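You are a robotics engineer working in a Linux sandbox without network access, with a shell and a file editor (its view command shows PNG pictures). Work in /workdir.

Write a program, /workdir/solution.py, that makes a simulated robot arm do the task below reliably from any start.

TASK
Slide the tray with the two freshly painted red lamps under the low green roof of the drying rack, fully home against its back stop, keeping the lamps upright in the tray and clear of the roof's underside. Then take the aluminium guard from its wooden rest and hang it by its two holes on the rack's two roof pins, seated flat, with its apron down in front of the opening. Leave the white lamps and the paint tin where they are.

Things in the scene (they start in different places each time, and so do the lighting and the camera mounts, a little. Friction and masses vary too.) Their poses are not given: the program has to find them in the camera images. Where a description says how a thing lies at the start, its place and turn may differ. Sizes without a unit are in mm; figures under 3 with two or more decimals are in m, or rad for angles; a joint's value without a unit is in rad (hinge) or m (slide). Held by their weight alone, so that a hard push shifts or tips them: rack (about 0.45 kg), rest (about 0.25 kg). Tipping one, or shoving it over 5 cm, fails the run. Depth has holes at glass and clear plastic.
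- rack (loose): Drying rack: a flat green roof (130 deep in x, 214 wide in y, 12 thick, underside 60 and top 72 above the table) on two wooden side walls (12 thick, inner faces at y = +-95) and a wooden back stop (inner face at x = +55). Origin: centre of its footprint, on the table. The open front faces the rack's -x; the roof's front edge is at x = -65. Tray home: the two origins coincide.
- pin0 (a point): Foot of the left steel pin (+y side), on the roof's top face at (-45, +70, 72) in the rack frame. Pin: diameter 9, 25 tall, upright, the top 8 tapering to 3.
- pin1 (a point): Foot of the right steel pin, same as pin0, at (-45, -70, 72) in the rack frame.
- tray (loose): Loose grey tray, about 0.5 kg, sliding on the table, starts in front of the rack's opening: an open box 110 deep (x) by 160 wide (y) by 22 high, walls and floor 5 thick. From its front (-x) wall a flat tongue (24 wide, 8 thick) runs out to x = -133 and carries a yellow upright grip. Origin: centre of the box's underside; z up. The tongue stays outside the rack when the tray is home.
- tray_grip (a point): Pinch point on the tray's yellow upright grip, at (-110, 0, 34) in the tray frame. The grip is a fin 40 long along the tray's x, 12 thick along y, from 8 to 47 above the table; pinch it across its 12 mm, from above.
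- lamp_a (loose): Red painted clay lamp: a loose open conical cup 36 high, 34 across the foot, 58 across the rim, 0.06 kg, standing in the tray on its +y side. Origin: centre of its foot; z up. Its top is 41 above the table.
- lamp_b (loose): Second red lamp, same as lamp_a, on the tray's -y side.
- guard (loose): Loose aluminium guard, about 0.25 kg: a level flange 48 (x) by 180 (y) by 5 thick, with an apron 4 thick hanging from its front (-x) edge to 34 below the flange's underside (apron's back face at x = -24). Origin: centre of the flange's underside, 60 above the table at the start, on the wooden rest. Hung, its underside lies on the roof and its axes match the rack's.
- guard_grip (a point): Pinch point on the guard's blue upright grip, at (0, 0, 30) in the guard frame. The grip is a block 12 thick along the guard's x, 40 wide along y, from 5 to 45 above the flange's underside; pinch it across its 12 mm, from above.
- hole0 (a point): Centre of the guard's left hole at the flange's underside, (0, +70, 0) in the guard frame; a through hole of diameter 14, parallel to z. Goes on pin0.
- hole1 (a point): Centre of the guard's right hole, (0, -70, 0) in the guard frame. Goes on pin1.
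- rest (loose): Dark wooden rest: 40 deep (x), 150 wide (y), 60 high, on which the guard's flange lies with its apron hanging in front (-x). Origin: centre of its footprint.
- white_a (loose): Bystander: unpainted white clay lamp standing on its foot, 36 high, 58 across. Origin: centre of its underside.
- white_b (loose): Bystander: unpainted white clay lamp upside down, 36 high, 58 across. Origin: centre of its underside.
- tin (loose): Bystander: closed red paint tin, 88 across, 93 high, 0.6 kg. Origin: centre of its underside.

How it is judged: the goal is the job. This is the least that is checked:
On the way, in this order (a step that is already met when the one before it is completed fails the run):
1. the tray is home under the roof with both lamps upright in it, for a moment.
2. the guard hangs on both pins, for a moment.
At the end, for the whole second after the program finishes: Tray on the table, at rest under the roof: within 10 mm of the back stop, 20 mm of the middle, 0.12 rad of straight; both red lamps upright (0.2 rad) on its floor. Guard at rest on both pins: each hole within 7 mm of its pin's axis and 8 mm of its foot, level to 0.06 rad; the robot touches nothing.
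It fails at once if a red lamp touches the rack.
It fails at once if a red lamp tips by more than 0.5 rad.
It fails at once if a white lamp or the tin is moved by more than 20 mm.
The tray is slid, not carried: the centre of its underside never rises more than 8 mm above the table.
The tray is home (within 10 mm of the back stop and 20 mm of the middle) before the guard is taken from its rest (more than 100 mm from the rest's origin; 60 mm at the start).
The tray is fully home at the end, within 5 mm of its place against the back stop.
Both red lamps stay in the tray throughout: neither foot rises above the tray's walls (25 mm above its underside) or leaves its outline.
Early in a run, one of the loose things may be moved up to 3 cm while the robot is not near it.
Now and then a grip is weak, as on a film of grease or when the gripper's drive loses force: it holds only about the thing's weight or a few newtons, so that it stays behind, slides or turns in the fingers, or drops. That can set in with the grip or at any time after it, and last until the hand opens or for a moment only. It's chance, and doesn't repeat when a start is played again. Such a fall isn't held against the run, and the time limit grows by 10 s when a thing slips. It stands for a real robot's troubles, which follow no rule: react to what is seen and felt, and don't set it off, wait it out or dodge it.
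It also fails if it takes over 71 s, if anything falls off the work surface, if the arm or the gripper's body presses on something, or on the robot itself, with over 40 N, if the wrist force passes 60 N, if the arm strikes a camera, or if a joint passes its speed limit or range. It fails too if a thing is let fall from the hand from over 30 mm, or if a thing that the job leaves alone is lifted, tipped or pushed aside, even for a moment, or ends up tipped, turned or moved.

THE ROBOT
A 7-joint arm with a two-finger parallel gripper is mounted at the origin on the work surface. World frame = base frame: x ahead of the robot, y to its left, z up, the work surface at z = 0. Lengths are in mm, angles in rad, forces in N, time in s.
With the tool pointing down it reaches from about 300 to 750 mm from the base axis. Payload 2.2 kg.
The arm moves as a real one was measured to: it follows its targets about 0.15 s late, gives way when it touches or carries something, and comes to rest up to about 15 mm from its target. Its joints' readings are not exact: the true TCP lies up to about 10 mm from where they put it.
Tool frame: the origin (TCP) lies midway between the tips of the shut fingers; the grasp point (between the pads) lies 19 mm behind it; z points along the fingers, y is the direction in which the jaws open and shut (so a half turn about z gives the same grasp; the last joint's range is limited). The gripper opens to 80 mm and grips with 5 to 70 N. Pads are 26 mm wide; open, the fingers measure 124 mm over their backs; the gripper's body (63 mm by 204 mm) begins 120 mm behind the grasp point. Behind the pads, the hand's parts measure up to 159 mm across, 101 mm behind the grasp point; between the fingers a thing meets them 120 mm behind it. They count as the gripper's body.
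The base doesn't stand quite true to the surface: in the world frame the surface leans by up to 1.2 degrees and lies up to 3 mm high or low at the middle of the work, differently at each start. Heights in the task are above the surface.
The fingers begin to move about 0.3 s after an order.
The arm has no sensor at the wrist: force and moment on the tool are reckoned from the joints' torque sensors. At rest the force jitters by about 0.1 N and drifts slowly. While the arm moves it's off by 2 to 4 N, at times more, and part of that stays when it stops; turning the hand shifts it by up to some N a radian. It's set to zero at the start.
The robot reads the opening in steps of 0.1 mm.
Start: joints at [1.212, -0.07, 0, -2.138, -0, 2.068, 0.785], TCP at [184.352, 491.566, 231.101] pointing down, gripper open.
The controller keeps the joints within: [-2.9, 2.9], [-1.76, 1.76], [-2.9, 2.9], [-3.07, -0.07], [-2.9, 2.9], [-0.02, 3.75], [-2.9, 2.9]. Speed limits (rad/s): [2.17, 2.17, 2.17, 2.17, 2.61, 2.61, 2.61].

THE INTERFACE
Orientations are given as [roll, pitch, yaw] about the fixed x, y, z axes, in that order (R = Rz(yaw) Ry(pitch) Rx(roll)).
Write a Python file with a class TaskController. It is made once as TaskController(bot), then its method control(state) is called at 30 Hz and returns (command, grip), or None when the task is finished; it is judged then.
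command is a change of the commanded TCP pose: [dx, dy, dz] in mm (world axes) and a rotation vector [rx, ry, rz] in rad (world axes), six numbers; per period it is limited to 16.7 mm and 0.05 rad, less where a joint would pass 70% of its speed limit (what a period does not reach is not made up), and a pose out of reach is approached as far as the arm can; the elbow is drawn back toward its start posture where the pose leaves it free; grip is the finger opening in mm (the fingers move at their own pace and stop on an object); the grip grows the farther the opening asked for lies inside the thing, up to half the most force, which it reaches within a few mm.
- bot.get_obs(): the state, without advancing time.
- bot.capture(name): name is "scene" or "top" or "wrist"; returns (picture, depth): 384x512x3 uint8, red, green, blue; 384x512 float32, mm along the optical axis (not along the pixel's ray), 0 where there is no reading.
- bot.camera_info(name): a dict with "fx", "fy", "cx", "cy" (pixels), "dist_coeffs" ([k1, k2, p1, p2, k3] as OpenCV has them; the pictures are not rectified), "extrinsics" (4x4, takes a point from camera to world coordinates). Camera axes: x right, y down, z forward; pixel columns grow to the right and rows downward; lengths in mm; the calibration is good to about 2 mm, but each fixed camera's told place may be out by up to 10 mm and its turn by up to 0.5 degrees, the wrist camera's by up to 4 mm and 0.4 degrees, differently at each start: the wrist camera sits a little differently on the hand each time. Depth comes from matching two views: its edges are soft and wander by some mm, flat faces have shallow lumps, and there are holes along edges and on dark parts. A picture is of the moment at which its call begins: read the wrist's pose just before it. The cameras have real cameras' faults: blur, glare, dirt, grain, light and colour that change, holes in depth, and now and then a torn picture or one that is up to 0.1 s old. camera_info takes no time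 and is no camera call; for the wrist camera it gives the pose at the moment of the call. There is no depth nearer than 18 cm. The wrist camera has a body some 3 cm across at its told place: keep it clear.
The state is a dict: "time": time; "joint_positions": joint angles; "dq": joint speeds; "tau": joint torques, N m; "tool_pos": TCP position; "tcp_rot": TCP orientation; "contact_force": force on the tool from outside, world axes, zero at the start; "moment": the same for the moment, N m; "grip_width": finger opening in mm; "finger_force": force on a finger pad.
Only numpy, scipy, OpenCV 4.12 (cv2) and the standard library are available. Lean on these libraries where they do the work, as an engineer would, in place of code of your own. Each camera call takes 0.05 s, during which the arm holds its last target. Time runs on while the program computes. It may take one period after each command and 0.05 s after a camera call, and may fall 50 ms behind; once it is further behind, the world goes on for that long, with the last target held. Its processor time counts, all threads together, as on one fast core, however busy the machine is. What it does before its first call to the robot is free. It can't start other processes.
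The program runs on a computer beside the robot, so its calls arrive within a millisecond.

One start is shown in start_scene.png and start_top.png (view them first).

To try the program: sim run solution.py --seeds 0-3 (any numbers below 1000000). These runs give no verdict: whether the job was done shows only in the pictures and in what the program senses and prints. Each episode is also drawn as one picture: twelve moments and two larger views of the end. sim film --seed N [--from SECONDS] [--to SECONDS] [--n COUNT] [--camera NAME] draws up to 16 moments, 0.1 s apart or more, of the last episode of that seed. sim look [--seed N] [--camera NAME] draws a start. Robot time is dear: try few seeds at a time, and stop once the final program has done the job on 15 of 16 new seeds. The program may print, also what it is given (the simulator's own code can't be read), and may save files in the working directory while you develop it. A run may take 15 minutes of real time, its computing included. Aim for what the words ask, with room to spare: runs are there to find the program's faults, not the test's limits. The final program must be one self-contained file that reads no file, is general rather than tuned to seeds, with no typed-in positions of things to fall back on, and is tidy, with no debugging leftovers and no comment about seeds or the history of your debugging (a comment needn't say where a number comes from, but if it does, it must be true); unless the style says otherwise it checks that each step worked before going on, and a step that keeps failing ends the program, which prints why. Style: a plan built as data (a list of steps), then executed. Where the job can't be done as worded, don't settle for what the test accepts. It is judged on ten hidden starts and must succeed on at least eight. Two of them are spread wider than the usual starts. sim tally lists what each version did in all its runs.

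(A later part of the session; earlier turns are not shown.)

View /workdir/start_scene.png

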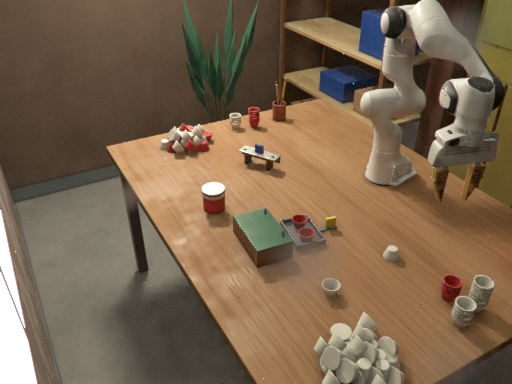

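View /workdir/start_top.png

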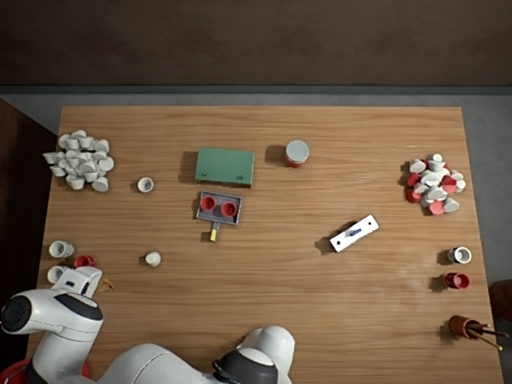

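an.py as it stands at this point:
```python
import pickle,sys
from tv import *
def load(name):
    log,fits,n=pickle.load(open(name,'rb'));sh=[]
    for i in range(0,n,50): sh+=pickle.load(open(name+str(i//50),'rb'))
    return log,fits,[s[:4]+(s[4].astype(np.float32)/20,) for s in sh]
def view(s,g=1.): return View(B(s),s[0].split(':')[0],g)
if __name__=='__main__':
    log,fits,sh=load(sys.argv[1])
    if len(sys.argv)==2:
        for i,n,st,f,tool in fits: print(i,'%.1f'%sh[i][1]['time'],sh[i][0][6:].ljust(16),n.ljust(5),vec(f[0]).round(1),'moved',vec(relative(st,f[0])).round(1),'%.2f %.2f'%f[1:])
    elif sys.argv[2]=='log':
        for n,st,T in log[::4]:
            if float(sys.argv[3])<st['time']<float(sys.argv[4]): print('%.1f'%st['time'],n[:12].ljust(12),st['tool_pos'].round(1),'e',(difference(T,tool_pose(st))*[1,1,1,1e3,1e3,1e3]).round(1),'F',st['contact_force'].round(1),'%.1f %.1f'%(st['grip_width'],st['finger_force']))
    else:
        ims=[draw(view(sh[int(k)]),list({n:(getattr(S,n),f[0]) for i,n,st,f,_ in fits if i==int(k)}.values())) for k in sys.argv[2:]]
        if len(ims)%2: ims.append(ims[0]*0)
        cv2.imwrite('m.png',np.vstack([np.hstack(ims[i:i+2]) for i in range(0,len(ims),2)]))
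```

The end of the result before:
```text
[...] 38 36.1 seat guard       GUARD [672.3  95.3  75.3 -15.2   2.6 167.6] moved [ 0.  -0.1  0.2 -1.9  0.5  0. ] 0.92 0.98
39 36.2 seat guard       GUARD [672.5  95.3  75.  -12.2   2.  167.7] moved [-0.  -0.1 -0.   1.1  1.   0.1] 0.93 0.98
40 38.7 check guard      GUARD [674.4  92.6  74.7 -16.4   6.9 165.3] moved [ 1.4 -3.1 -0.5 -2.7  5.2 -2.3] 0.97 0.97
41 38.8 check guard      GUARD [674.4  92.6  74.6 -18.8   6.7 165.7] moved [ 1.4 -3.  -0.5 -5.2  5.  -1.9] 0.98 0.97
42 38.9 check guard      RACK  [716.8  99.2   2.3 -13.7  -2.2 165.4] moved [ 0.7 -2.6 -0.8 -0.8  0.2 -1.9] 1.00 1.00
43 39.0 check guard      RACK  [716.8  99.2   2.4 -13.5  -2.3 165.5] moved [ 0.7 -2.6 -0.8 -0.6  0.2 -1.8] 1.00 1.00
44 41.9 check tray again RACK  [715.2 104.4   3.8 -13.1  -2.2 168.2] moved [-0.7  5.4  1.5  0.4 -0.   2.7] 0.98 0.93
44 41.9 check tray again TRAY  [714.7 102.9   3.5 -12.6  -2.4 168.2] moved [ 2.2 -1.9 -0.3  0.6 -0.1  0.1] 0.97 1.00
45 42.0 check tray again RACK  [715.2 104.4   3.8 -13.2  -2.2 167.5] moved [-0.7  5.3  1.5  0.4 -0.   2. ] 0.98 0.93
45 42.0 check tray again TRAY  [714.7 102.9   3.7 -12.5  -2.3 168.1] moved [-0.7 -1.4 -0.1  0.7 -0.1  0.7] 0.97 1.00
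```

```bash
cd /workdir; python3 an.py d/r_714_101.pkl log 8 37; python3 an.py d/r_714_101.pkl 21 24 36 38 40 44
```

View /workdir/m.png

```text
8.1 grasp tray   [449.7  56.9  80.6] e [-3.  -0.5  1.2 -2.7 16.1  1.7] F [-2.7 -0.1  0.8] 39.9 0.0
8.3 grasp tray   [450.   57.   80.8] e [-3.3 -0.6  1.  -2.6 16.5  1.6] F [-2.9 -0.   0.6] 39.9 0.0
8.4 grasp tray   [448.9  56.7  81.1] e [-2.2 -0.3  0.5 -1.5 10.6  1.8] F [-2.9  0.2  0.3] 39.9 0.0
8.6 grasp tray   [448.3  56.6  81.4] e [-1.7 -0.1 -4.3 -0.7  7.   2. ] F [-3.1  0.2  0.9] 39.9 0.0
8.8 grasp tray   [447.7  56.6  81.2] e [ -1.4   0.1 -13.   -0.3   5.3   2.4] F [-2.9  0.3  0.8] 39.9 0.0
8.9 grasp tray   [445.2  56.4  77.7] e [  0.9   0.5 -20.9   1.   -2.7   3.2] F [-3.   0.1  2.4] 39.9 0.0
9.0 grasp tray   [438.6  55.9  66.3] e [  7.2   1.3 -21.7   4.4 -24.8   4.6] F [-2.8  0.2  0.3] 39.9 0.0
9.2 grasp tray   [438.9  56.4  51.6] e [  6.6   1.  -17.9   4.7 -24.9   6.1] F [-2.5 -0.6  1.4] 39.9 0.0
9.3 grasp tray   [440.8  57.2  36.1] e [  4.5   0.4 -10.4   3.7 -16.4   7.3] F [-3.2  1.9  0.1] 39.9 0.0
9.4 grasp tray   [442.8  57.6  23.9] e [ 2.5  0.1 -1.3  2.8 -9.5  8.8] F [-3.  -0.  -0.2] 39.9 0.0
9.6 grasp tray   [444.4  57.7  17.9] e [ 0.9 -0.   4.8  2.  -4.5  9.8] F [-2.6  0.4  0.2] 39.9 0.0
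9.7 grasp tray   [445.5  57.8  17.7] e [-0.3 -0.1  4.9  1.3 -1.  10.2] F [-2.6  0.9  1.3] 39.9 0.0
9.8 grasp tray   [446.1  57.9  18.4] e [-0.8 -0.3  4.3  0.8  0.7 10.2] F [-3.3  0.6  1. ] 39.9 0.0
10.0 grasp tray   [447.2  58.2  20.1] e [-2.  -0.5  2.5 -0.1  4.5  8.8] F [-3.7  0.1 -0.5] 39.9 0.0
10.1 grasp tray   [448.4  58.2  21.7] e [-3.1 -0.5  0.9 -0.9  7.9  5.9] F [-3.3  0.1 -0.1] 39.9 0.0
10.2 grasp tray   [448.7  58.1  22.2] e [-3.4 -0.4  0.4 -1.2  8.9  3.4] F [-2.8 -0.1 -0.1] 39.9 0.0
10.4 grasp tray   [448.7  58.2  22.2] e [-3.5 -0.5  0.4 -1.4  9.   1.8] F [-2.8 -0.1  0. ] 39.9 0.0
10.5 grasp tray   [448.7  58.3  22.2] e [-3.4 -0.6  0.4 -1.5  8.9  1. ] F [-2.6  0.1  0.3] 39.9 0.0
10.6 grasp tray   [448.5  58.2  22.1] e [-3.3 -0.6  0.5 -1.6  8.6  0.8] F [-2.5  0.1  0.1] 39.9 0.0
10.8 grasp tray   [448.   58.1  21.9] e [-2.8 -0.5  0.8 -1.5  7.8  0.7] F [-2.3 -0.3  0.1] 39.9 0.0
10.9 grasp tray   [447.5  58.1  21.8] e [-2.3 -0.4  0.8 -1.6  7.4  0.7] F [-1.8 -0.   0.4] 30.7 0.0
11.0 grasp tray   [446.9  58.1  22.2] e [-1.7 -0.4  0.5 -1.6  5.9  0.6] F [-1.6  0.4  0.1] 17.6 0.0
11.2 grasp tray   [446.5  57.9  22.4] e [-1.2 -0.3  0.3 -1.5  4.4  0.8] F [-0.8  0.3 -1.5] 10.0 35.0
11.4 line up tray [446.4  57.9  22.4] e [ 1.9  0.1 -0.  -0.1  0.1  3.2] F [-0.7  0.3 -1.3] 10.0 35.0
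11.5 line up tray [446.4  57.9  22.4] e [ 8.7  0.6  0.  -0.2  0.2 13.5] F [-1.   0.1 -0.9] 10.0 35.0
11.7 line up tray [447.6  57.3  23.4] e [15.6  1.7 -1.  -0.1 -0.6 17.5] F [-3.1 -0.5 -3.1] 10.1 35.0
11.8 line up tray [452.1  57.4  25.9] e [17.   1.9 -3.5  0.  -0.2 15. ] F [-4.4 -1.6 -2.9] 10.0 35.0
12.0 line up tray [460.1  58.7  26.3] e [10.   0.7 -3.9  0.3  0.9  2.7] F [-3.5 -0.8 -2.5] 10.0 35.0
12.1 line up tray [466.2  59.6  23.3] e [ 3.9 -0.2 -0.9  1.  -0.3 -4.7] F [-3.3 -0.5 -1.4] 10.0 35.0
12.2 line up tray [469.4  59.6  22.4] e [ 0.6 -0.2  0.1  1.3 -1.1 -6.3] F [-3.5  0.1 -1.3] 10.0 35.0
12.4 line up tray [470.   59.5  22.1] e [-0.  -0.1  0.3  1.3 -1.  -6.1] F [-4.2 -0.1 -0.6] 10.0 35.0
12.7 push tray ho [470.   59.5  22.1] e [ 1.5  0.2  0.3  1.2 -1.1 -6. ] F [-4.3  0.2 -0.1] 10.0 35.0
12.8 push tray ho [470.2  59.4  22.2] e [ 5.5  0.9  0.3  1.1 -0.9 -6.2] F [-4.5  0.1 -1.1] 10.0 35.0
13.0 push tray ho [473.3  59.6  22.9] e [ 8.7  1.9 -0.5  0.9  1.4 -6. ] F [-3.9 -0.6 -2. ] 10.0 35.0
13.1 push tray ho [478.9  60.3  23.4] e [11.3  2.6 -1.   1.   2.2 -6.7] F [-4.4 -0.4 -2.3] 10.0 35.0
13.3 push tray ho [491.1  62.4  23.4] e [ 8.5  2.1 -0.9  0.9  2.6 -7.4] F [-4.   0.7 -1.8] 10.0 35.0
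13.4 push tray ho [499.9  64.   22.5] e [10.1  2.3  0.1  0.8  2.1 -7.7] F [-3.7  0.3 -1.1] 10.0 35.0
13.6 push tray ho [508.7  65.5  22.4] e [12.   2.6  0.2  0.6  1.8 -8.1] F [-3.7  0.  -2.2] 10.0 35.0
13.8 push tray ho [523.2  68.1  23.2] e [ 8.3  1.9 -0.6  0.1  1.4 -8.5] F [-3.1  1.2 -2.7] 10.0 35.0
13.9 push tray ho [532.   69.6  22.4] e [ 9.9  2.2  0.2  0.2  0.5 -9. ] F [-4.3  0.8 -3.2] 10.0 35.0
14.0 push tray ho [541.4  71.2  22.2] e [10.   2.2  0.3 -0.   0.6 -9.6] F [-3.9  0.3 -2.4] 10.0 35.0
14.2 push tray ho [554.3  73.6  22.4] e [ 5.2  1.3  0.2 -0.5  0.1 -9.7] F [-3.   0.8 -1.9] 10.0 35.0
14.3 push tray ho [561.1  74.8  21.9] e [ 4.8  1.2  0.8 -0.4 -0.5 -8. ] F [-4.6 -0.  -1.7] 10.0 35.0
14.5 push tray ho [567.  76.  22.] e [ 3.   0.7  0.6 -0.4 -0.7 -5. ] F [-4.8  0.3 -2.9] 10.0 35.0
14.7 push tray ho [572.6  77.   21.9] e [-1.1 -0.1  0.7 -0.2 -1.6 -2. ] F [-4.1  0.9 -2.1] 10.0 35.0
14.8 push tray ho [574.2  77.3  21.7] e [-2.7 -0.4  0.9 -0.1 -1.7 -1.2] F [-3.8  0.6 -1.9] 10.0 35.0
15.1 push tray ho [574.3  77.3  21.7] e [-2.5 -0.3  1.  -0.2 -1.7 -0.7] F [-3.9  0.7 -2. ] 10.0 35.0
15.2 push tray ho [574.2  77.4  21.6] e [-0.1  0.2  1.  -0.2 -1.8 -0.2] F [-3.7  0.7 -2.2] 10.0 35.0
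15.4 push tray ho [574.5  77.6  21.8] e [ 3.6  1.   0.8 -0.4 -1.3  1.4] F [-3.9  0.3 -2.2] 10.0 35.0
15.6 push tray ho [575.6  78.2  22.7] e [ 7.7  1.8 -0.1 -0.7 -0.7  2.9] F [-4.3 -0.  -3.3] 10.0 35.0
15.7 push tray ho [579.7  79.5  24.2] e [ 9.4  2.  -1.5 -1.1  0.2  3.1] F [-5.  -0.4 -3.2] 10.0 35.0
15.8 push tray ho [586.3  81.4  24. ] e [ 8.5  1.6 -1.4 -1.5  0.8  2.7] F [-5.2  0.3 -3.3] 10.0 35.0
16.0 push tray ho [594.1  83.2  22.9] e [ 5.9  1.1 -0.3 -1.9  1.7  2.5] F [-5.1  0.  -2.5] 10.0 35.0
16.1 push tray ho [600.9  84.7  22.2] e [ 3.1  0.6  0.4 -2.   1.5  2.4] F [-4.7 -1.  -1.3] 10.0 35.0
16.2 push tray ho [605.1  85.6  22. ] e [ 1.3  0.3  0.6 -1.6 -1.4  2.4] F [-5.7 -0.9 -1.1] 10.0 35.0
16.4 push tray ho [606.3  86.   22. ] e [ 0.3 -0.   0.6 -1.1 -5.5  2.2] F [-6.  -1.  -1.3] 10.0 35.0
16.5 push tray ho [607.1  86.2  22.3] e [-0.5 -0.2  0.4 -1.2 -5.3  2. ] F [-5.7 -1.  -1.7] 10.1 35.0
16.6 check tray   [607.1  86.3  22.3] e [-0.  -0.  -0.  -0.1  0.1 -0. ] F [-5.7 -1.  -1.7] 10.1 35.0
16.8 check tray   [607.1  86.2  22.3] e [-0.  -0.  -0.  -0.   0.1  0. ] F [-5.8 -1.  -1.7] 10.1 35.0
16.9 check tray   [607.1  86.3  22.3] e [-0.  -0.1 -0.  -0.1  0.1 -0. ] F [-5.8 -1.1 -1.6] 11.3 10.3
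17.0 check tray   [609.4  87.2  24. ] e [-2.3 -1.  -1.8 -1.   4.3 -0.8] F [-3.6 -0.6  0.8] 22.4 0.0
17.2 check tray   [610.4  87.5  24.7] e [-3.3 -1.3 -2.5 -1.4  6.1 -1.1] F [-3.9 -0.2  0.5] 35.7 0.0
17.3 check tray   [610.1  87.5  24.1] e [-3.  -1.3 -1.9 -1.3  5.1 -1. ] F [-3.8 -0.1  0.6] 39.7 0.0
17.4 check tray   [609.5  87.4  23. ] e [-2.5 -1.2 -0.3 -1.   3.4 -1.1] F [-3.2 -0.1  0.4] 39.9 0.0
17.6 check tray   [609.2  87.4  22.4] e [-2.2 -1.1 10.3 -0.9  2.4 -1.1] F [-3.3  0.   0.3] 39.9 0.0
17.7 check tray   [609.7  87.4  23.4] e [-2.7 -1.1 25.5 -1.   3.4 -1. ] F [-3.4  0.5 -1.4] 39.9 0.0
17.8 check tray   [611.7  87.7  35.5] e [-4.7 -1.3 27.6 -1.4  4.8 -0.9] F [-2.4  1.6 -0.5] 39.9 0.0
18.0 check tray   [611.7  87.7  57.5] e [-4.8 -1.2 10.3 -1.8  4.6 -0.4] F [-3.2  0.5 -0.9] 39.9 0.0
18.1 check tray   [609.   87.2  73.8] e [-2.9 -0.5  4.9 -2.5  0.1  0.7] F [-2.3  0.   0.6] 39.9 0.0
18.2 check tray   [607.1  86.9  78.4] e [-2.4  0.1 20.7 -3.6 -4.4  1.9] F [-2.4 -1.2 -0. ] 39.9 0.0
18.4 check tray   [606.3  86.9  86.4] e [-3.2  0.7 36.3 -5.8 -4.5  3.4] F [-3.  -0.1 -1.9] 46.2 0.0
18.5 check tray   [605.3  87.5 111.7] e [-3.6  0.4 31.4 -9.  -0.2  3.8] F [-3.   0.5 -1.1] 59.0 0.0
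18.6 check tray   [601.6  89.1 143.2] e [ -0.7  -1.   10.9 -11.8   3.1   3. ] F [-1.9  0.3  0.7] 72.3 0.0
18.8 check tray   [596.6  89.6 163.2] e [  4.3  -1.4  -8.6 -10.8   2.5   1.9] F [-2.5  0.3  0.6] 79.5 0.0
18.9 check tray   [595.   88.5 164.7] e [  5.9  -0.4 -10.1  -6.1  -0.7   1.1] F [-2.3 -0.6  0.3] 80.0 0.0
19.0 check tray   [593.6  87.5 159. ] e [ 7.3  0.7 -4.4 -1.3 -9.6  0.5] F [-2.7 -0.9 -0.1] 80.0 0.0
19.2 check tray   [593.6  87.1 155.8] e [  7.3   1.1  -1.1   0.9 -14.    0.5] F [-2.8 -1.   0.5] 80.0 0.0
19.3 check tray   [594.9  87.3 155.9] e [  6.1   0.8  -1.3   1.3 -12.8   0.5] F [-2.3 -0.7  0. ] 80.0 0.0
19.4 check tray   [595.8  87.6 156.8] e [  5.1   0.6  -2.1   1.3 -10.8   0.5] F [-2.1 -0.7 -0.1] 80.0 0.0
19.6 check tray   [596.2  87.6 156.4] e [  4.7   0.5  -1.8   1.6 -10.9   0.4] F [-2.2 -1.  -0.1] 80.0 0.0
19.8 find guard   [597.5  87.7 155.1] e [  3.3   0.1  -0.4   1.8 -10.9   1.5] F [-3.2 -1.1 -0.2] 80.0 0.0
19.9 find guard   [598.8  87.9 154.6] e [ 0.4 -6.8  0.5  1.8 -8.2 28.8] F [-3.2 -1.3 -0.3] 80.0 0.0
20.1 find guard   [599.5  86.4 154.7] e [ -3.8 -19.8   1.6   5.4  -5.7  88. ] F [-3.8 -0.1 -0.7] 80.0 0.0
20.2 find guard   [601.   74.9 154.7] e [-10.4 -29.7   3.3  10.1  -4.6 145.5] F [-3.   2.5  0.9] 80.0 0.0
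20.3 find guard   [600.   48.9 154.5] e [-15.8 -30.5   5.8  13.2  -6.7 179.9] F [-1.8  2.3 -1.6] 80.0 0.0
20.5 find guard   [593.4  16.4 156.9] e [-16.6 -29.    5.8  15.3  -6.9 201.9] F [-0.9 -0.2 -0.5] 80.0 0.0
20.6 find guard   [583.2 -15.3 162.5] e [-14.6 -31.4   2.9  11.6  -5.3 214.2] F [-2.  -0.4  0.6] 80.0 0.0
20.7 find guard   [571.2 -46.7 167.3] e [-11.2 -36.    1.1   1.8  -5.2 218.4] F [-1.5  1.4  0.4] 80.0 0.0
20.9 find guard   [559.2 -82.  169.6] e [ -8.  -37.2   1.6  -5.5  -5.9 215.2] F [-0.6  0.8 -1.6] 80.0 0.0
21.0 find guard   [ 549.7 -119.6  171.5] e [ -7.1 -35.6   2.7  -9.2  -3.4 204.1] F [ 0.4  1.  -0.6] 80.0 0.0
21.1 find guard   [ 541.1 -155.5  173.1] e [ -6.7 -33.7   3.8 -10.1   1.  184.3] F [ 0.4  0.7 -1.1] 80.0 0.0
21.3 find guard   [ 532.  -188.8  175. ] e [ -5.1 -31.5   4.4  -8.    6.2 155.4] F [-0.1  2.8 -0.8] 80.0 0.0
21.4 find guard   [ 525.7 -220.6  180.5] e [ -5.3 -26.6   1.1  -2.1  18.5 118.7] F [1.1 0.9 0.3] 80.0 0.0
21.5 find guard   [ 519.1 -248.   185.6] e [ -3.8 -20.4  -2.3   2.1  21.2  78.7] F [2.5 2.1 0.9] 80.0 0.0
21.7 find guard   [ 513.5 -269.7  186.1] e [ -1.6 -13.4  -1.7   1.9  11.2  37.2] F [0.4 1.4 0.8] 80.0 0.0
21.8 find guard   [ 511.1 -285.6  184. ] e [-0.8 -4.1  1.   1.1  1.  -6.8] F [2.2 2.4 0.2] 80.0 0.0
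21.9 find guard   [ 510.5 -294.8  182.9] e [ -0.3   4.8   2.1   0.3  -5.2 -43.4] F [ 0.3  1.4 -0.1] 80.0 0.0
22.1 find guard   [ 511.1 -295.3  183.6] e [ -0.9   5.2   1.4  -0.6  -6.9 -51.9] F [ 1.4  1.6 -0.6] 80.0 0.0
22.2 find guard   [ 512.8 -292.3  183.7] e [ -2.6   2.2   1.3  -1.8  -6.6 -57.3] F [ 1.   1.4 -0.6] 80.0 0.0
22.3 find guard   [ 513.1 -291.7  183.6] e [ -3.    1.6   1.4  -2.9  -6.  -57.8] F [ 1.4  1.6 -0.1] 80.0 0.0
22.5 find guard   [ 512.5 -292.9  183.8] e [ -2.3   2.9   1.2  -3.8  -5.1 -54.4] F [ 1.2  1.5 -0.1] 80.0 0.0
22.6 find guard   [ 512.7 -292.9  184.8] e [ -2.5   2.8   0.2  -4.1  -3.2 -46.3] F [0.8 2.2 0.4] 80.0 0.0
22.7 find guard   [ 512.7 -290.8  185.4] e [ -2.6   0.7  -0.4  -5.3  -2.3 -35.3] F [ 1.8  1.9 -0.1] 80.0 0.0
22.9 find guard   [ 511.2 -289.   185.3] e [ -1.1  -1.1  -0.3  -7.3  -3.1 -23.1] F [2.5 2.2 0.5] 80.0 0.0
23.1 grasp guard  [ 509.2 -288.7  185.4] e [  1.3  -0.8  -7.7 -13.1  -2.2  -9.6] F [1.5 2.9 1.1] 80.0 0.0
23.2 grasp guard  [ 507.9 -286.7  183.3] e [  3.3  -1.6 -21.8 -24.9  -3.2  -9.2] F [2.6 1.9 1.4] 80.0 0.0
23.4 grasp guard  [ 504.7 -280.9  172.3] e [  7.3  -6.  -28.1 -38.8  -7.6  -5.4] F [1.1 1.3 1.8] 76.6 0.0
23.5 grasp guard  [ 505.9 -279.5  151.5] e [  6.7  -6.6 -17.6 -30.5  -4.8  -1. ] F [0.9 2.9 0.8] 64.3 0.0
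23.6 grasp guard  [ 508.7 -280.7  132. ] e [  3.9  -5.4   1.4 -12.   -5.3   2.5] F [ 1.7  2.3 -0.5] 51.0 0.0
23.8 grasp guard  [ 511.7 -283.   125.5] e [ 0.9 -3.1  7.9 -1.1 -2.3  3. ] F [ 1.7  1.6 -1.2] 41.1 0.0
23.9 grasp guard  [ 513.6 -285.   128.5] e [-1.  -1.   4.9  3.1  3.5  3.3] F [ 2.   1.9 -0.8] 40.1 0.0
24.0 grasp guard  [ 514.6 -286.8  131.5] e [-2.   0.8  1.9  5.6  8.6  5.1] F [ 1.7  2.3 -0.9] 39.9 0.0
24.2 grasp guard  [ 514.7 -287.4  132.5] e [-2.1  1.3  0.9  6.4 10.1  5.7] F [ 1.   2.  -0.8] 39.9 0.0
24.4 grasp guard  [ 514.9 -286.9  132.5] e [-2.4  0.8 -2.3  6.1 10.3  4.6] F [ 1.   2.2 -0.9] 39.9 0.0
24.5 grasp guard  [ 514.9 -287.   132.4] e [ -2.3   1.1 -10.6   6.1  10.7   5.2] F [ 0.9  2.2 -0.9] 39.9 0.0
24.7 grasp guard  [ 513.4 -286.4  129.9] e [ -0.9   0.6 -19.3   3.6   7.1   6.3] F [1.8 2.2 0.9] 39.9 0.0
24.8 grasp guard  [ 508.2 -283.7  118.3] e [  4.3  -2.1 -19.7  -5.4 -10.8   6.8] F [0.9 2.  1. ] 39.9 0.0
24.9 grasp guard  [ 507.5 -283.4  102.8] e [  5.   -2.2 -14.9  -7.3 -17.    6.1] F [ 2.5  2.2 -0.1] 39.9 0.0
25.1 grasp guard  [ 510.1 -285.    87.7] e [  2.4  -0.6  -7.1  -3.4 -11.9   5.1] F [ 1.8  1.9 -0.2] 39.9 0.0
25.2 grasp guard  [ 512.1 -286.    77.3] e [ 0.4  0.5  1.4 -0.7 -7.4  4.2] F [1.6 2.5 1.2] 39.9 0.0
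25.3 grasp guard  [ 513.3 -286.4   74.7] e [-0.8  0.8  4.1  0.5 -4.   3.7] F [1.5 3.  1.1] 39.9 0.0
25.5 grasp guard  [ 514.1 -286.6   75. ] e [-1.6  1.1  3.8  1.3 -1.3  3.6] F [1.4 2.8 0.6] 39.9 0.0
25.6 grasp guard  [ 514.4 -286.7   75.8] e [-1.9  1.2  3.   1.3  0.2  3.8] F [1.6 2.8 0.4] 39.9 0.0
25.7 grasp guard  [ 515.1 -287.    77.4] e [-2.6  1.5  1.4  2.2  2.8  3.7] F [2.3 2.6 0.2] 39.9 0.0
25.9 grasp guard  [ 515.4 -287.1   78.5] e [-2.9  1.5  0.3  2.7  4.4  3.4] F [ 1.9  3.  -0. ] 39.9 0.0
26.0 grasp guard  [ 514.6 -286.6   78.3] e [-2.1  1.   0.5  2.2  3.5  2.9] F [2.6 2.4 0.1] 39.9 0.0
26.1 grasp guard  [ 513.7 -286.1   78. ] e [-1.2  0.6  0.8  1.6  2.5  2.4] F [ 2.   1.8 -0.5] 39.9 0.0
26.3 grasp guard  [ 513.5 -286.    78.4] e [-1.   0.5  0.4  1.7  2.8  2.1] F [ 2.3  2.  -0.5] 39.9 0.0
26.4 grasp guard  [ 513.5 -286.    78.8] e [-1.   0.4 -0.   1.8  3.3  1.7] F [ 2.4  2.  -0.6] 39.9 0.0
26.5 grasp guard  [ 513.3 -285.9   78.8] e [-0.8  0.3 -0.   1.7  3.1  1.5] F [ 2.3  1.6 -0.8] 38.8 0.0
26.7 grasp guard  [ 513.1 -285.8   78.7] e [-0.6  0.3  0.1  1.5  2.9  1.2] F [ 2.5  1.6 -0.5] 27.6 0.0
26.8 grasp guard  [ 513.1 -285.8   78.6] e [-0.6  0.3  0.1  1.5  2.9  0.9] F [ 2.3  1.6 -0.4] 14.4 0.0
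26.9 lift guard   [ 513.  -285.8   78.6] e [0. 0. 0. 0. 0. 0.] F [ 2.4  1.5 -0.7] 10.1 35.0
27.2 lift guard   [ 513.  -285.8   78.6] e [ 0.  -0.   5.8 -0.2  0.1 -0.1] F [ 2.4  1.5 -0.9] 10.1 35.0
27.3 lift guard   [ 513.3 -285.9   79.2] e [-0.3  0.  13.   0.2  1.  -0.3] F [ 2.   1.8 -4.2] 10.1 35.0
27.4 lift guard   [ 515.3 -286.7   85. ] e [-2.3  0.9  7.6  4.2  9.1 -0.9] F [ 1.5  2.3 -3.6] 10.1 35.0
27.6 lift guard   [ 515.3 -286.6   93.5] e [-2.3  0.7 -0.9  5.2 12.1 -0.5] F [ 1.1  2.  -2.7] 10.1 35.0
27.7 lift guard   [ 513.2 -285.6   96.3] e [-0.2 -0.3 -3.7  2.4  7.1 -0.2] F [ 1.9  1.7 -1.9] 10.1 35.0
27.8 lift guard   [ 511.4 -284.9   95.1] e [ 1.6 -1.  -2.5  0.6  2.9 -0.5] F [ 1.9  2.  -2.3] 10.1 35.0
28.1 carry guard  [ 510.9 -284.5   94.5] e [ 2.1 -1.3  2.4  0.3  1.6 -1.2] F [ 2.1  2.3 -2.3] 10.1 35.0
28.2 carry guard  [ 511.  -284.6   94.6] e [ 2.  -1.3 17.8  0.3  1.8 -1.2] F [ 1.9  2.6 -2.9] 10.1 35.0
28.3 carry guard  [ 513.2 -285.8  100. ] e [-0.2 -0.  32.3  1.4  2.9 -1.4] F [ 1.6  1.7 -5.2] 10.1 35.0
28.5 carry guard  [ 516.6 -287.6  120.8] e [-3.6  1.7 28.8  2.1  4.4 -0.6] F [ 2.6  1.3 -3.1] 10.1 35.0
28.6 carry guard  [ 516.1 -287.2  147.1] e [-3.1  1.4  9.8  1.5  4.9  0.9] F [ 3.1  1.2 -2.7] 10.1 35.0
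28.7 carry guard  [ 512.1 -285.   164.1] e [ 2.   1.8 -7.2 -0.5  2.5  1.9] F [ 1.5  2.5 -2.3] 10.1 35.0
28.9 carry guard  [ 510.8 -283.   165.6] e [ 6.3  7.4 -8.7 -2.8 -1.6  0.3] F [ 1.4  1.5 -3. ] 10.1 35.0
29.0 carry guard  [ 512.4 -277.2  161. ] e [ 9.6 13.5 -4.1 -7.5 -8.5 -9.1] F [ 2.1  1.8 -2.3] 10.1 35.0
29.1 carry guard  [ 517.3 -265.8  157.9] e [ 11.1  18.   -1.  -12.1 -12.3 -22.3] F [ 1.8  2.  -3.6] 10.1 35.0
29.3 carry guard  [ 525.5 -249.   157.6] e [ 10.7  20.3  -0.7 -12.9 -12.1 -20.3] F [ 1.1  1.2 -2.9] 10.1 35.0
29.4 carry guard  [ 534.7 -228.4  157.5] e [ 10.4  21.7  -0.6  -9.8 -13.  -13.5] F [ 0.7  1.5 -3.7] 10.1 35.0
29.5 carry guard  [ 543.3 -206.4  157.2] e [ 11.7  23.9  -0.3  -6.6 -14.3  -7.4] F [ 2.   1.2 -2.3] 10.1 35.0
29.7 carry guard  [ 551.5 -182.9  157.2] e [ 13.9  26.4  -0.3  -4.2 -14.7  -3.3] F [ 2.6  1.2 -2.7] 10.1 35.0
29.8 carry guard  [ 560.6 -156.8  157.6] e [ 15.9  27.4  -0.6  -1.6 -11.5  -1.4] F [ 1.3  0.6 -3.8] 10.1 35.0
29.9 carry guard  [ 570.3 -128.7  158. ] e [17.5 27.1 -1.1  1.8 -4.  -1. ] F [ 0.9  1.5 -2.2] 10.1 35.0
30.1 carry guard  [ 580.9 -100.8  158.2] e [18.2 27.1 -1.3  4.   1.4 -1. ] F [-0.4  1.7 -2. ] 10.1 35.0
30.2 carry guard  [594.8 -74.1 158.2] e [15.4 28.  -1.2  4.5  8.9 -0.6] F [ 1.4  2.4 -3.6] 10.1 35.0
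30.3 carry guard  [610.5 -47.1 157.1] e [10.6 27.6 -0.1  3.2 17.4 -0.5] F [ 0.7  1.7 -2.3] 10.1 35.0
30.5 carry guard  [625.4 -19.5 155.7] e [ 5.9 25.2  1.3  0.8 24.4 -0.9] F [ 2.   2.6 -3. ] 10.1 35.0
30.6 carry guard  [635.    6.7 155.3] e [ 5.7 22.2  1.6 -0.7 17.1 -0.8] F [ 1.9  2.2 -3. ] 10.1 35.0
30.7 carry guard  [642.5  29.8 156.6] e [ 6.5 19.6  0.3 -0.9  8.1 -0.3] F [ 1.8  2.7 -3.2] 10.1 35.0
30.9 carry guard  [650.   50.3 157.5] e [ 6.1 16.7 -0.6 -0.8  3.2  0.3] F [ 1.8  1.1 -2.2] 10.1 35.0
31.0 carry guard  [657.   68.4 156.9] e [ 4.8 12.6  0.  -1.2  0.2  0.5] F [ 1.4  1.4 -2.4] 10.1 35.0
31.1 carry guard  [663.2  83.4 155.9] e [ 2.6  7.5  1.  -1.8 -1.9  0.4] F [ 0.8  2.  -2.8] 10.1 35.0
31.3 carry guard  [667.9  94.  155.7] e [ 0.   2.   1.2 -2.6 -3.1  0.4] F [ 1.3  1.4 -2.3] 10.1 35.0
31.4 align guard  [670.7  99.2 156.2] e [-2.5 -2.5  0.8 -2.  -3.6  0.7] F [ 1.4  1.  -2.6] 10.1 35.0
31.5 align guard  [671.5  98.6 156.3] e [-3.3 -1.9  0.6  1.3 -3.7  1.7] F [ 0.8  0.8 -2.5] 10.1 35.0
31.7 align guard  [671.7  96.2 156.1] e [-3.5  0.5  0.8  4.4 -3.7  4.4] F [ 0.5  1.8 -2.5] 10.1 35.0
31.8 align guard  [671.8  95.4 156. ] e [-3.6  1.3  0.9  6.6 -3.6  5.1] F [ 0.2  2.1 -2.8] 10.1 35.0
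31.9 align guard  [671.7  96.1 155.9] e [-3.5  0.6  1.   8.4 -3.5  3.6] F [ 0.3  2.4 -2.8] 10.1 35.0
32.1 align guard  [671.6  96.  155.8] e [-3.5  0.7  1.1 10.4 -3.4  3.2] F [ 0.4  2.4 -2.5] 10.1 35.0
32.2 align guard  [671.8  95.1 155.8] e [-3.6  1.6  1.1 12.  -3.   4.1] F [ 0.   2.1 -3. ] 10.1 35.0
32.3 align guard  [671.3  94.6 156.4] e [-3.1  2.1  0.6 12.2 -3.   5.5] F [ 0.8  2.2 -2.6] 10.1 35.0
32.6 align guard  [668.   95.7 157.3] e [ 0.3  0.9 -2.2  8.5 -5.8  8.7] F [ 0.3  2.1 -2.5] 10.1 35.0
32.7 align guard  [666.9  95.4 156.9] e [ 2.   0.5 -8.8  7.8 -7.7 10.7] F [ 0.5  1.9 -1.4] 10.1 35.0
32.8 align guard  [663.5  94.3 153. ] e [  6.3   0.8 -14.4   8.2 -16.4  13.5] F [ 1.4  2.3 -1.9] 10.1 35.0
33.0 align guard  [661.   93.1 144.8] e [  9.6   1.  -15.8   7.1 -19.1  11.6] F [ 1.1  2.1 -0.3] 10.1 35.0
33.1 align guard  [662.6  92.7 132.4] e [  8.6   0.8 -10.3   3.9 -11.9   7.1] F [ 0.3  1.8 -2.8] 10.1 35.0
33.2 align guard  [665.4  92.6 120.5] e [ 6.   0.8 -0.3  1.8 -6.1  3.4] F [ 0.7  2.  -2.2] 10.1 35.0
33.4 align guard  [667.8  92.7 115.4] e [ 3.6  0.7  4.9  0.6 -1.4  1.4] F [ 1.3  1.4 -2.7] 10.1 35.0
33.5 align guard  [669.5  93.1 116.7] e [ 1.9  0.3  3.6 -0.5  2.7  0.5] F [ 0.2  2.  -2.7] 10.1 35.0
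33.6 align guard  [671.7  93.8 118.9] e [-0.3 -0.4  1.3 -1.6  7.5  0. ] F [ 0.3  1.4 -2.5] 10.1 35.0
33.8 align guard  [672.7  93.8 119.9] e [-1.3 -0.4  0.4 -1.8  9.5  0. ] F [ 0.9  1.6 -3. ] 10.1 35.0
33.9 align guard  [672.7  93.5 119.9] e [-1.3 -0.2  0.4 -1.6  9.5 -0. ] F [ 0.5  1.7 -3.2] 10.1 35.0
34.0 align guard  [672.8  93.5 119.9] e [-1.4 -0.1  0.4 -1.5  9.6 -0. ] F [ 0.7  1.6 -3.4] 10.1 35.0
34.2 align guard  [673.   93.7 120.1] e [-1.6 -0.3  0.1 -1.6 10.1 -0.2] F [ 0.7  1.8 -3.3] 10.1 35.0
34.4 seat guard   [673.3  93.7 120.4] e [-1.9 -0.3 -0.2 -1.6 10.7 -0.1] F [ 0.5  1.5 -2.9] 10.1 35.0
34.5 seat guard   [673.3  93.6 120.4] e [-1.9 -0.3 -1.1 -1.5 10.6 -0.1] F [ 0.5  1.5 -2.8] 10.1 35.0
34.7 seat guard   [673.1  93.6 120.3] e [-1.7 -0.2 -2.6 -1.2 10.1  0. ] F [ 0.4  1.5 -2.7] 10.1 35.0
34.8 seat guard   [672.2  93.4 119.7] e [-0.6 -0.  -4.3 -0.5  6.8  0.1] F [ 1.2  1.2 -2.7] 10.1 35.0
34.9 seat guard   [671.3  93.4 117.4] e [ 0.4  0.1 -4.7  0.1  2.8  0.1] F [ 1.7  1.2 -2.1] 10.1 35.0
35.1 seat guard   [670.   93.2 113.3] e [ 1.8  0.3 -3.8  1.1 -3.2  0.1] F [ 1.5  2.  -1.6] 10.1 35.0
35.2 seat guard   [668.7  93.  109.5] e [ 3.2  0.6 -3.4  2.1 -8.9  0.1] F [ 1.2  2.6 -1.3] 10.1 35.0
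35.3 seat guard   [668.8  93.2 107.4] e [  3.3   0.4  -4.9   2.1 -11.2   0.4] F [ 1.8  2.  -0.9] 10.1 35.0
35.5 seat guard   [669.3  93.5 105.4] e [  3.    0.2  -6.4   2.1 -12.6   0.4] F [ 1.7  2.1 -0.2] 10.1 35.0
35.6 seat guard   [669.8  93.5 100.8] e [  2.6   0.2  -5.4   2.2 -13.3   0.5] F [ 1.3  1.5 -1.8] 10.1 35.0
35.7 seat guard   [670.2  93.2  94.5] e [  2.3   0.5  -2.4   2.7 -14.7   0.2] F [ 0.6  2.  -1.7] 10.1 35.0
35.9 seat guard   [671.9  93.4  90.4] e [  0.8   0.3  -1.2   2.2 -11.3  -0.4] F [ 0.7  2.7 -1.7] 10.1 35.0
36.0 seat guard   [673.6  93.9  88.9] e [-0.8 -0.2 -2.3  1.3 -6.5 -0.4] F [ 0.5  2.  -1.2] 10.1 35.0
36.2 check guard  [674.5  94.2  88. ] e [0. 0. 0. 0. 0. 0.] F [-0.6  1.9  2.9] 10.1 35.0
36.4 check guard  [674.5  94.2  88. ] e [-0.   0.   0.  -0.2  0.1  0.1] F [-0.7  1.9  2.7] 10.1 35.0
36.5 check guard  [674.5  94.2  88. ] e [-0.   0.   0.  -0.2  0.1  0.1] F [-0.6  2.   2.8] 10.1 35.0
36.6 check guard  [674.8  94.3  87.9] e [-0.3 -0.1  0.1 -0.4  1.2  0.1] F [0.2 2.  1.1] 16.3 0.0
36.8 check guard  [675.   94.2  87.5] e [-0.5 -0.   0.5 -0.6  2.7  0.1] F [0.6 1.8 1.1] 29.1 0.0
36.9 check guard  [675.   94.2  87.5] e [-0.5 -0.   0.5 -0.5  2.6  0. ] F [0.4 1.6 1.1] 38.9 0.0
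```

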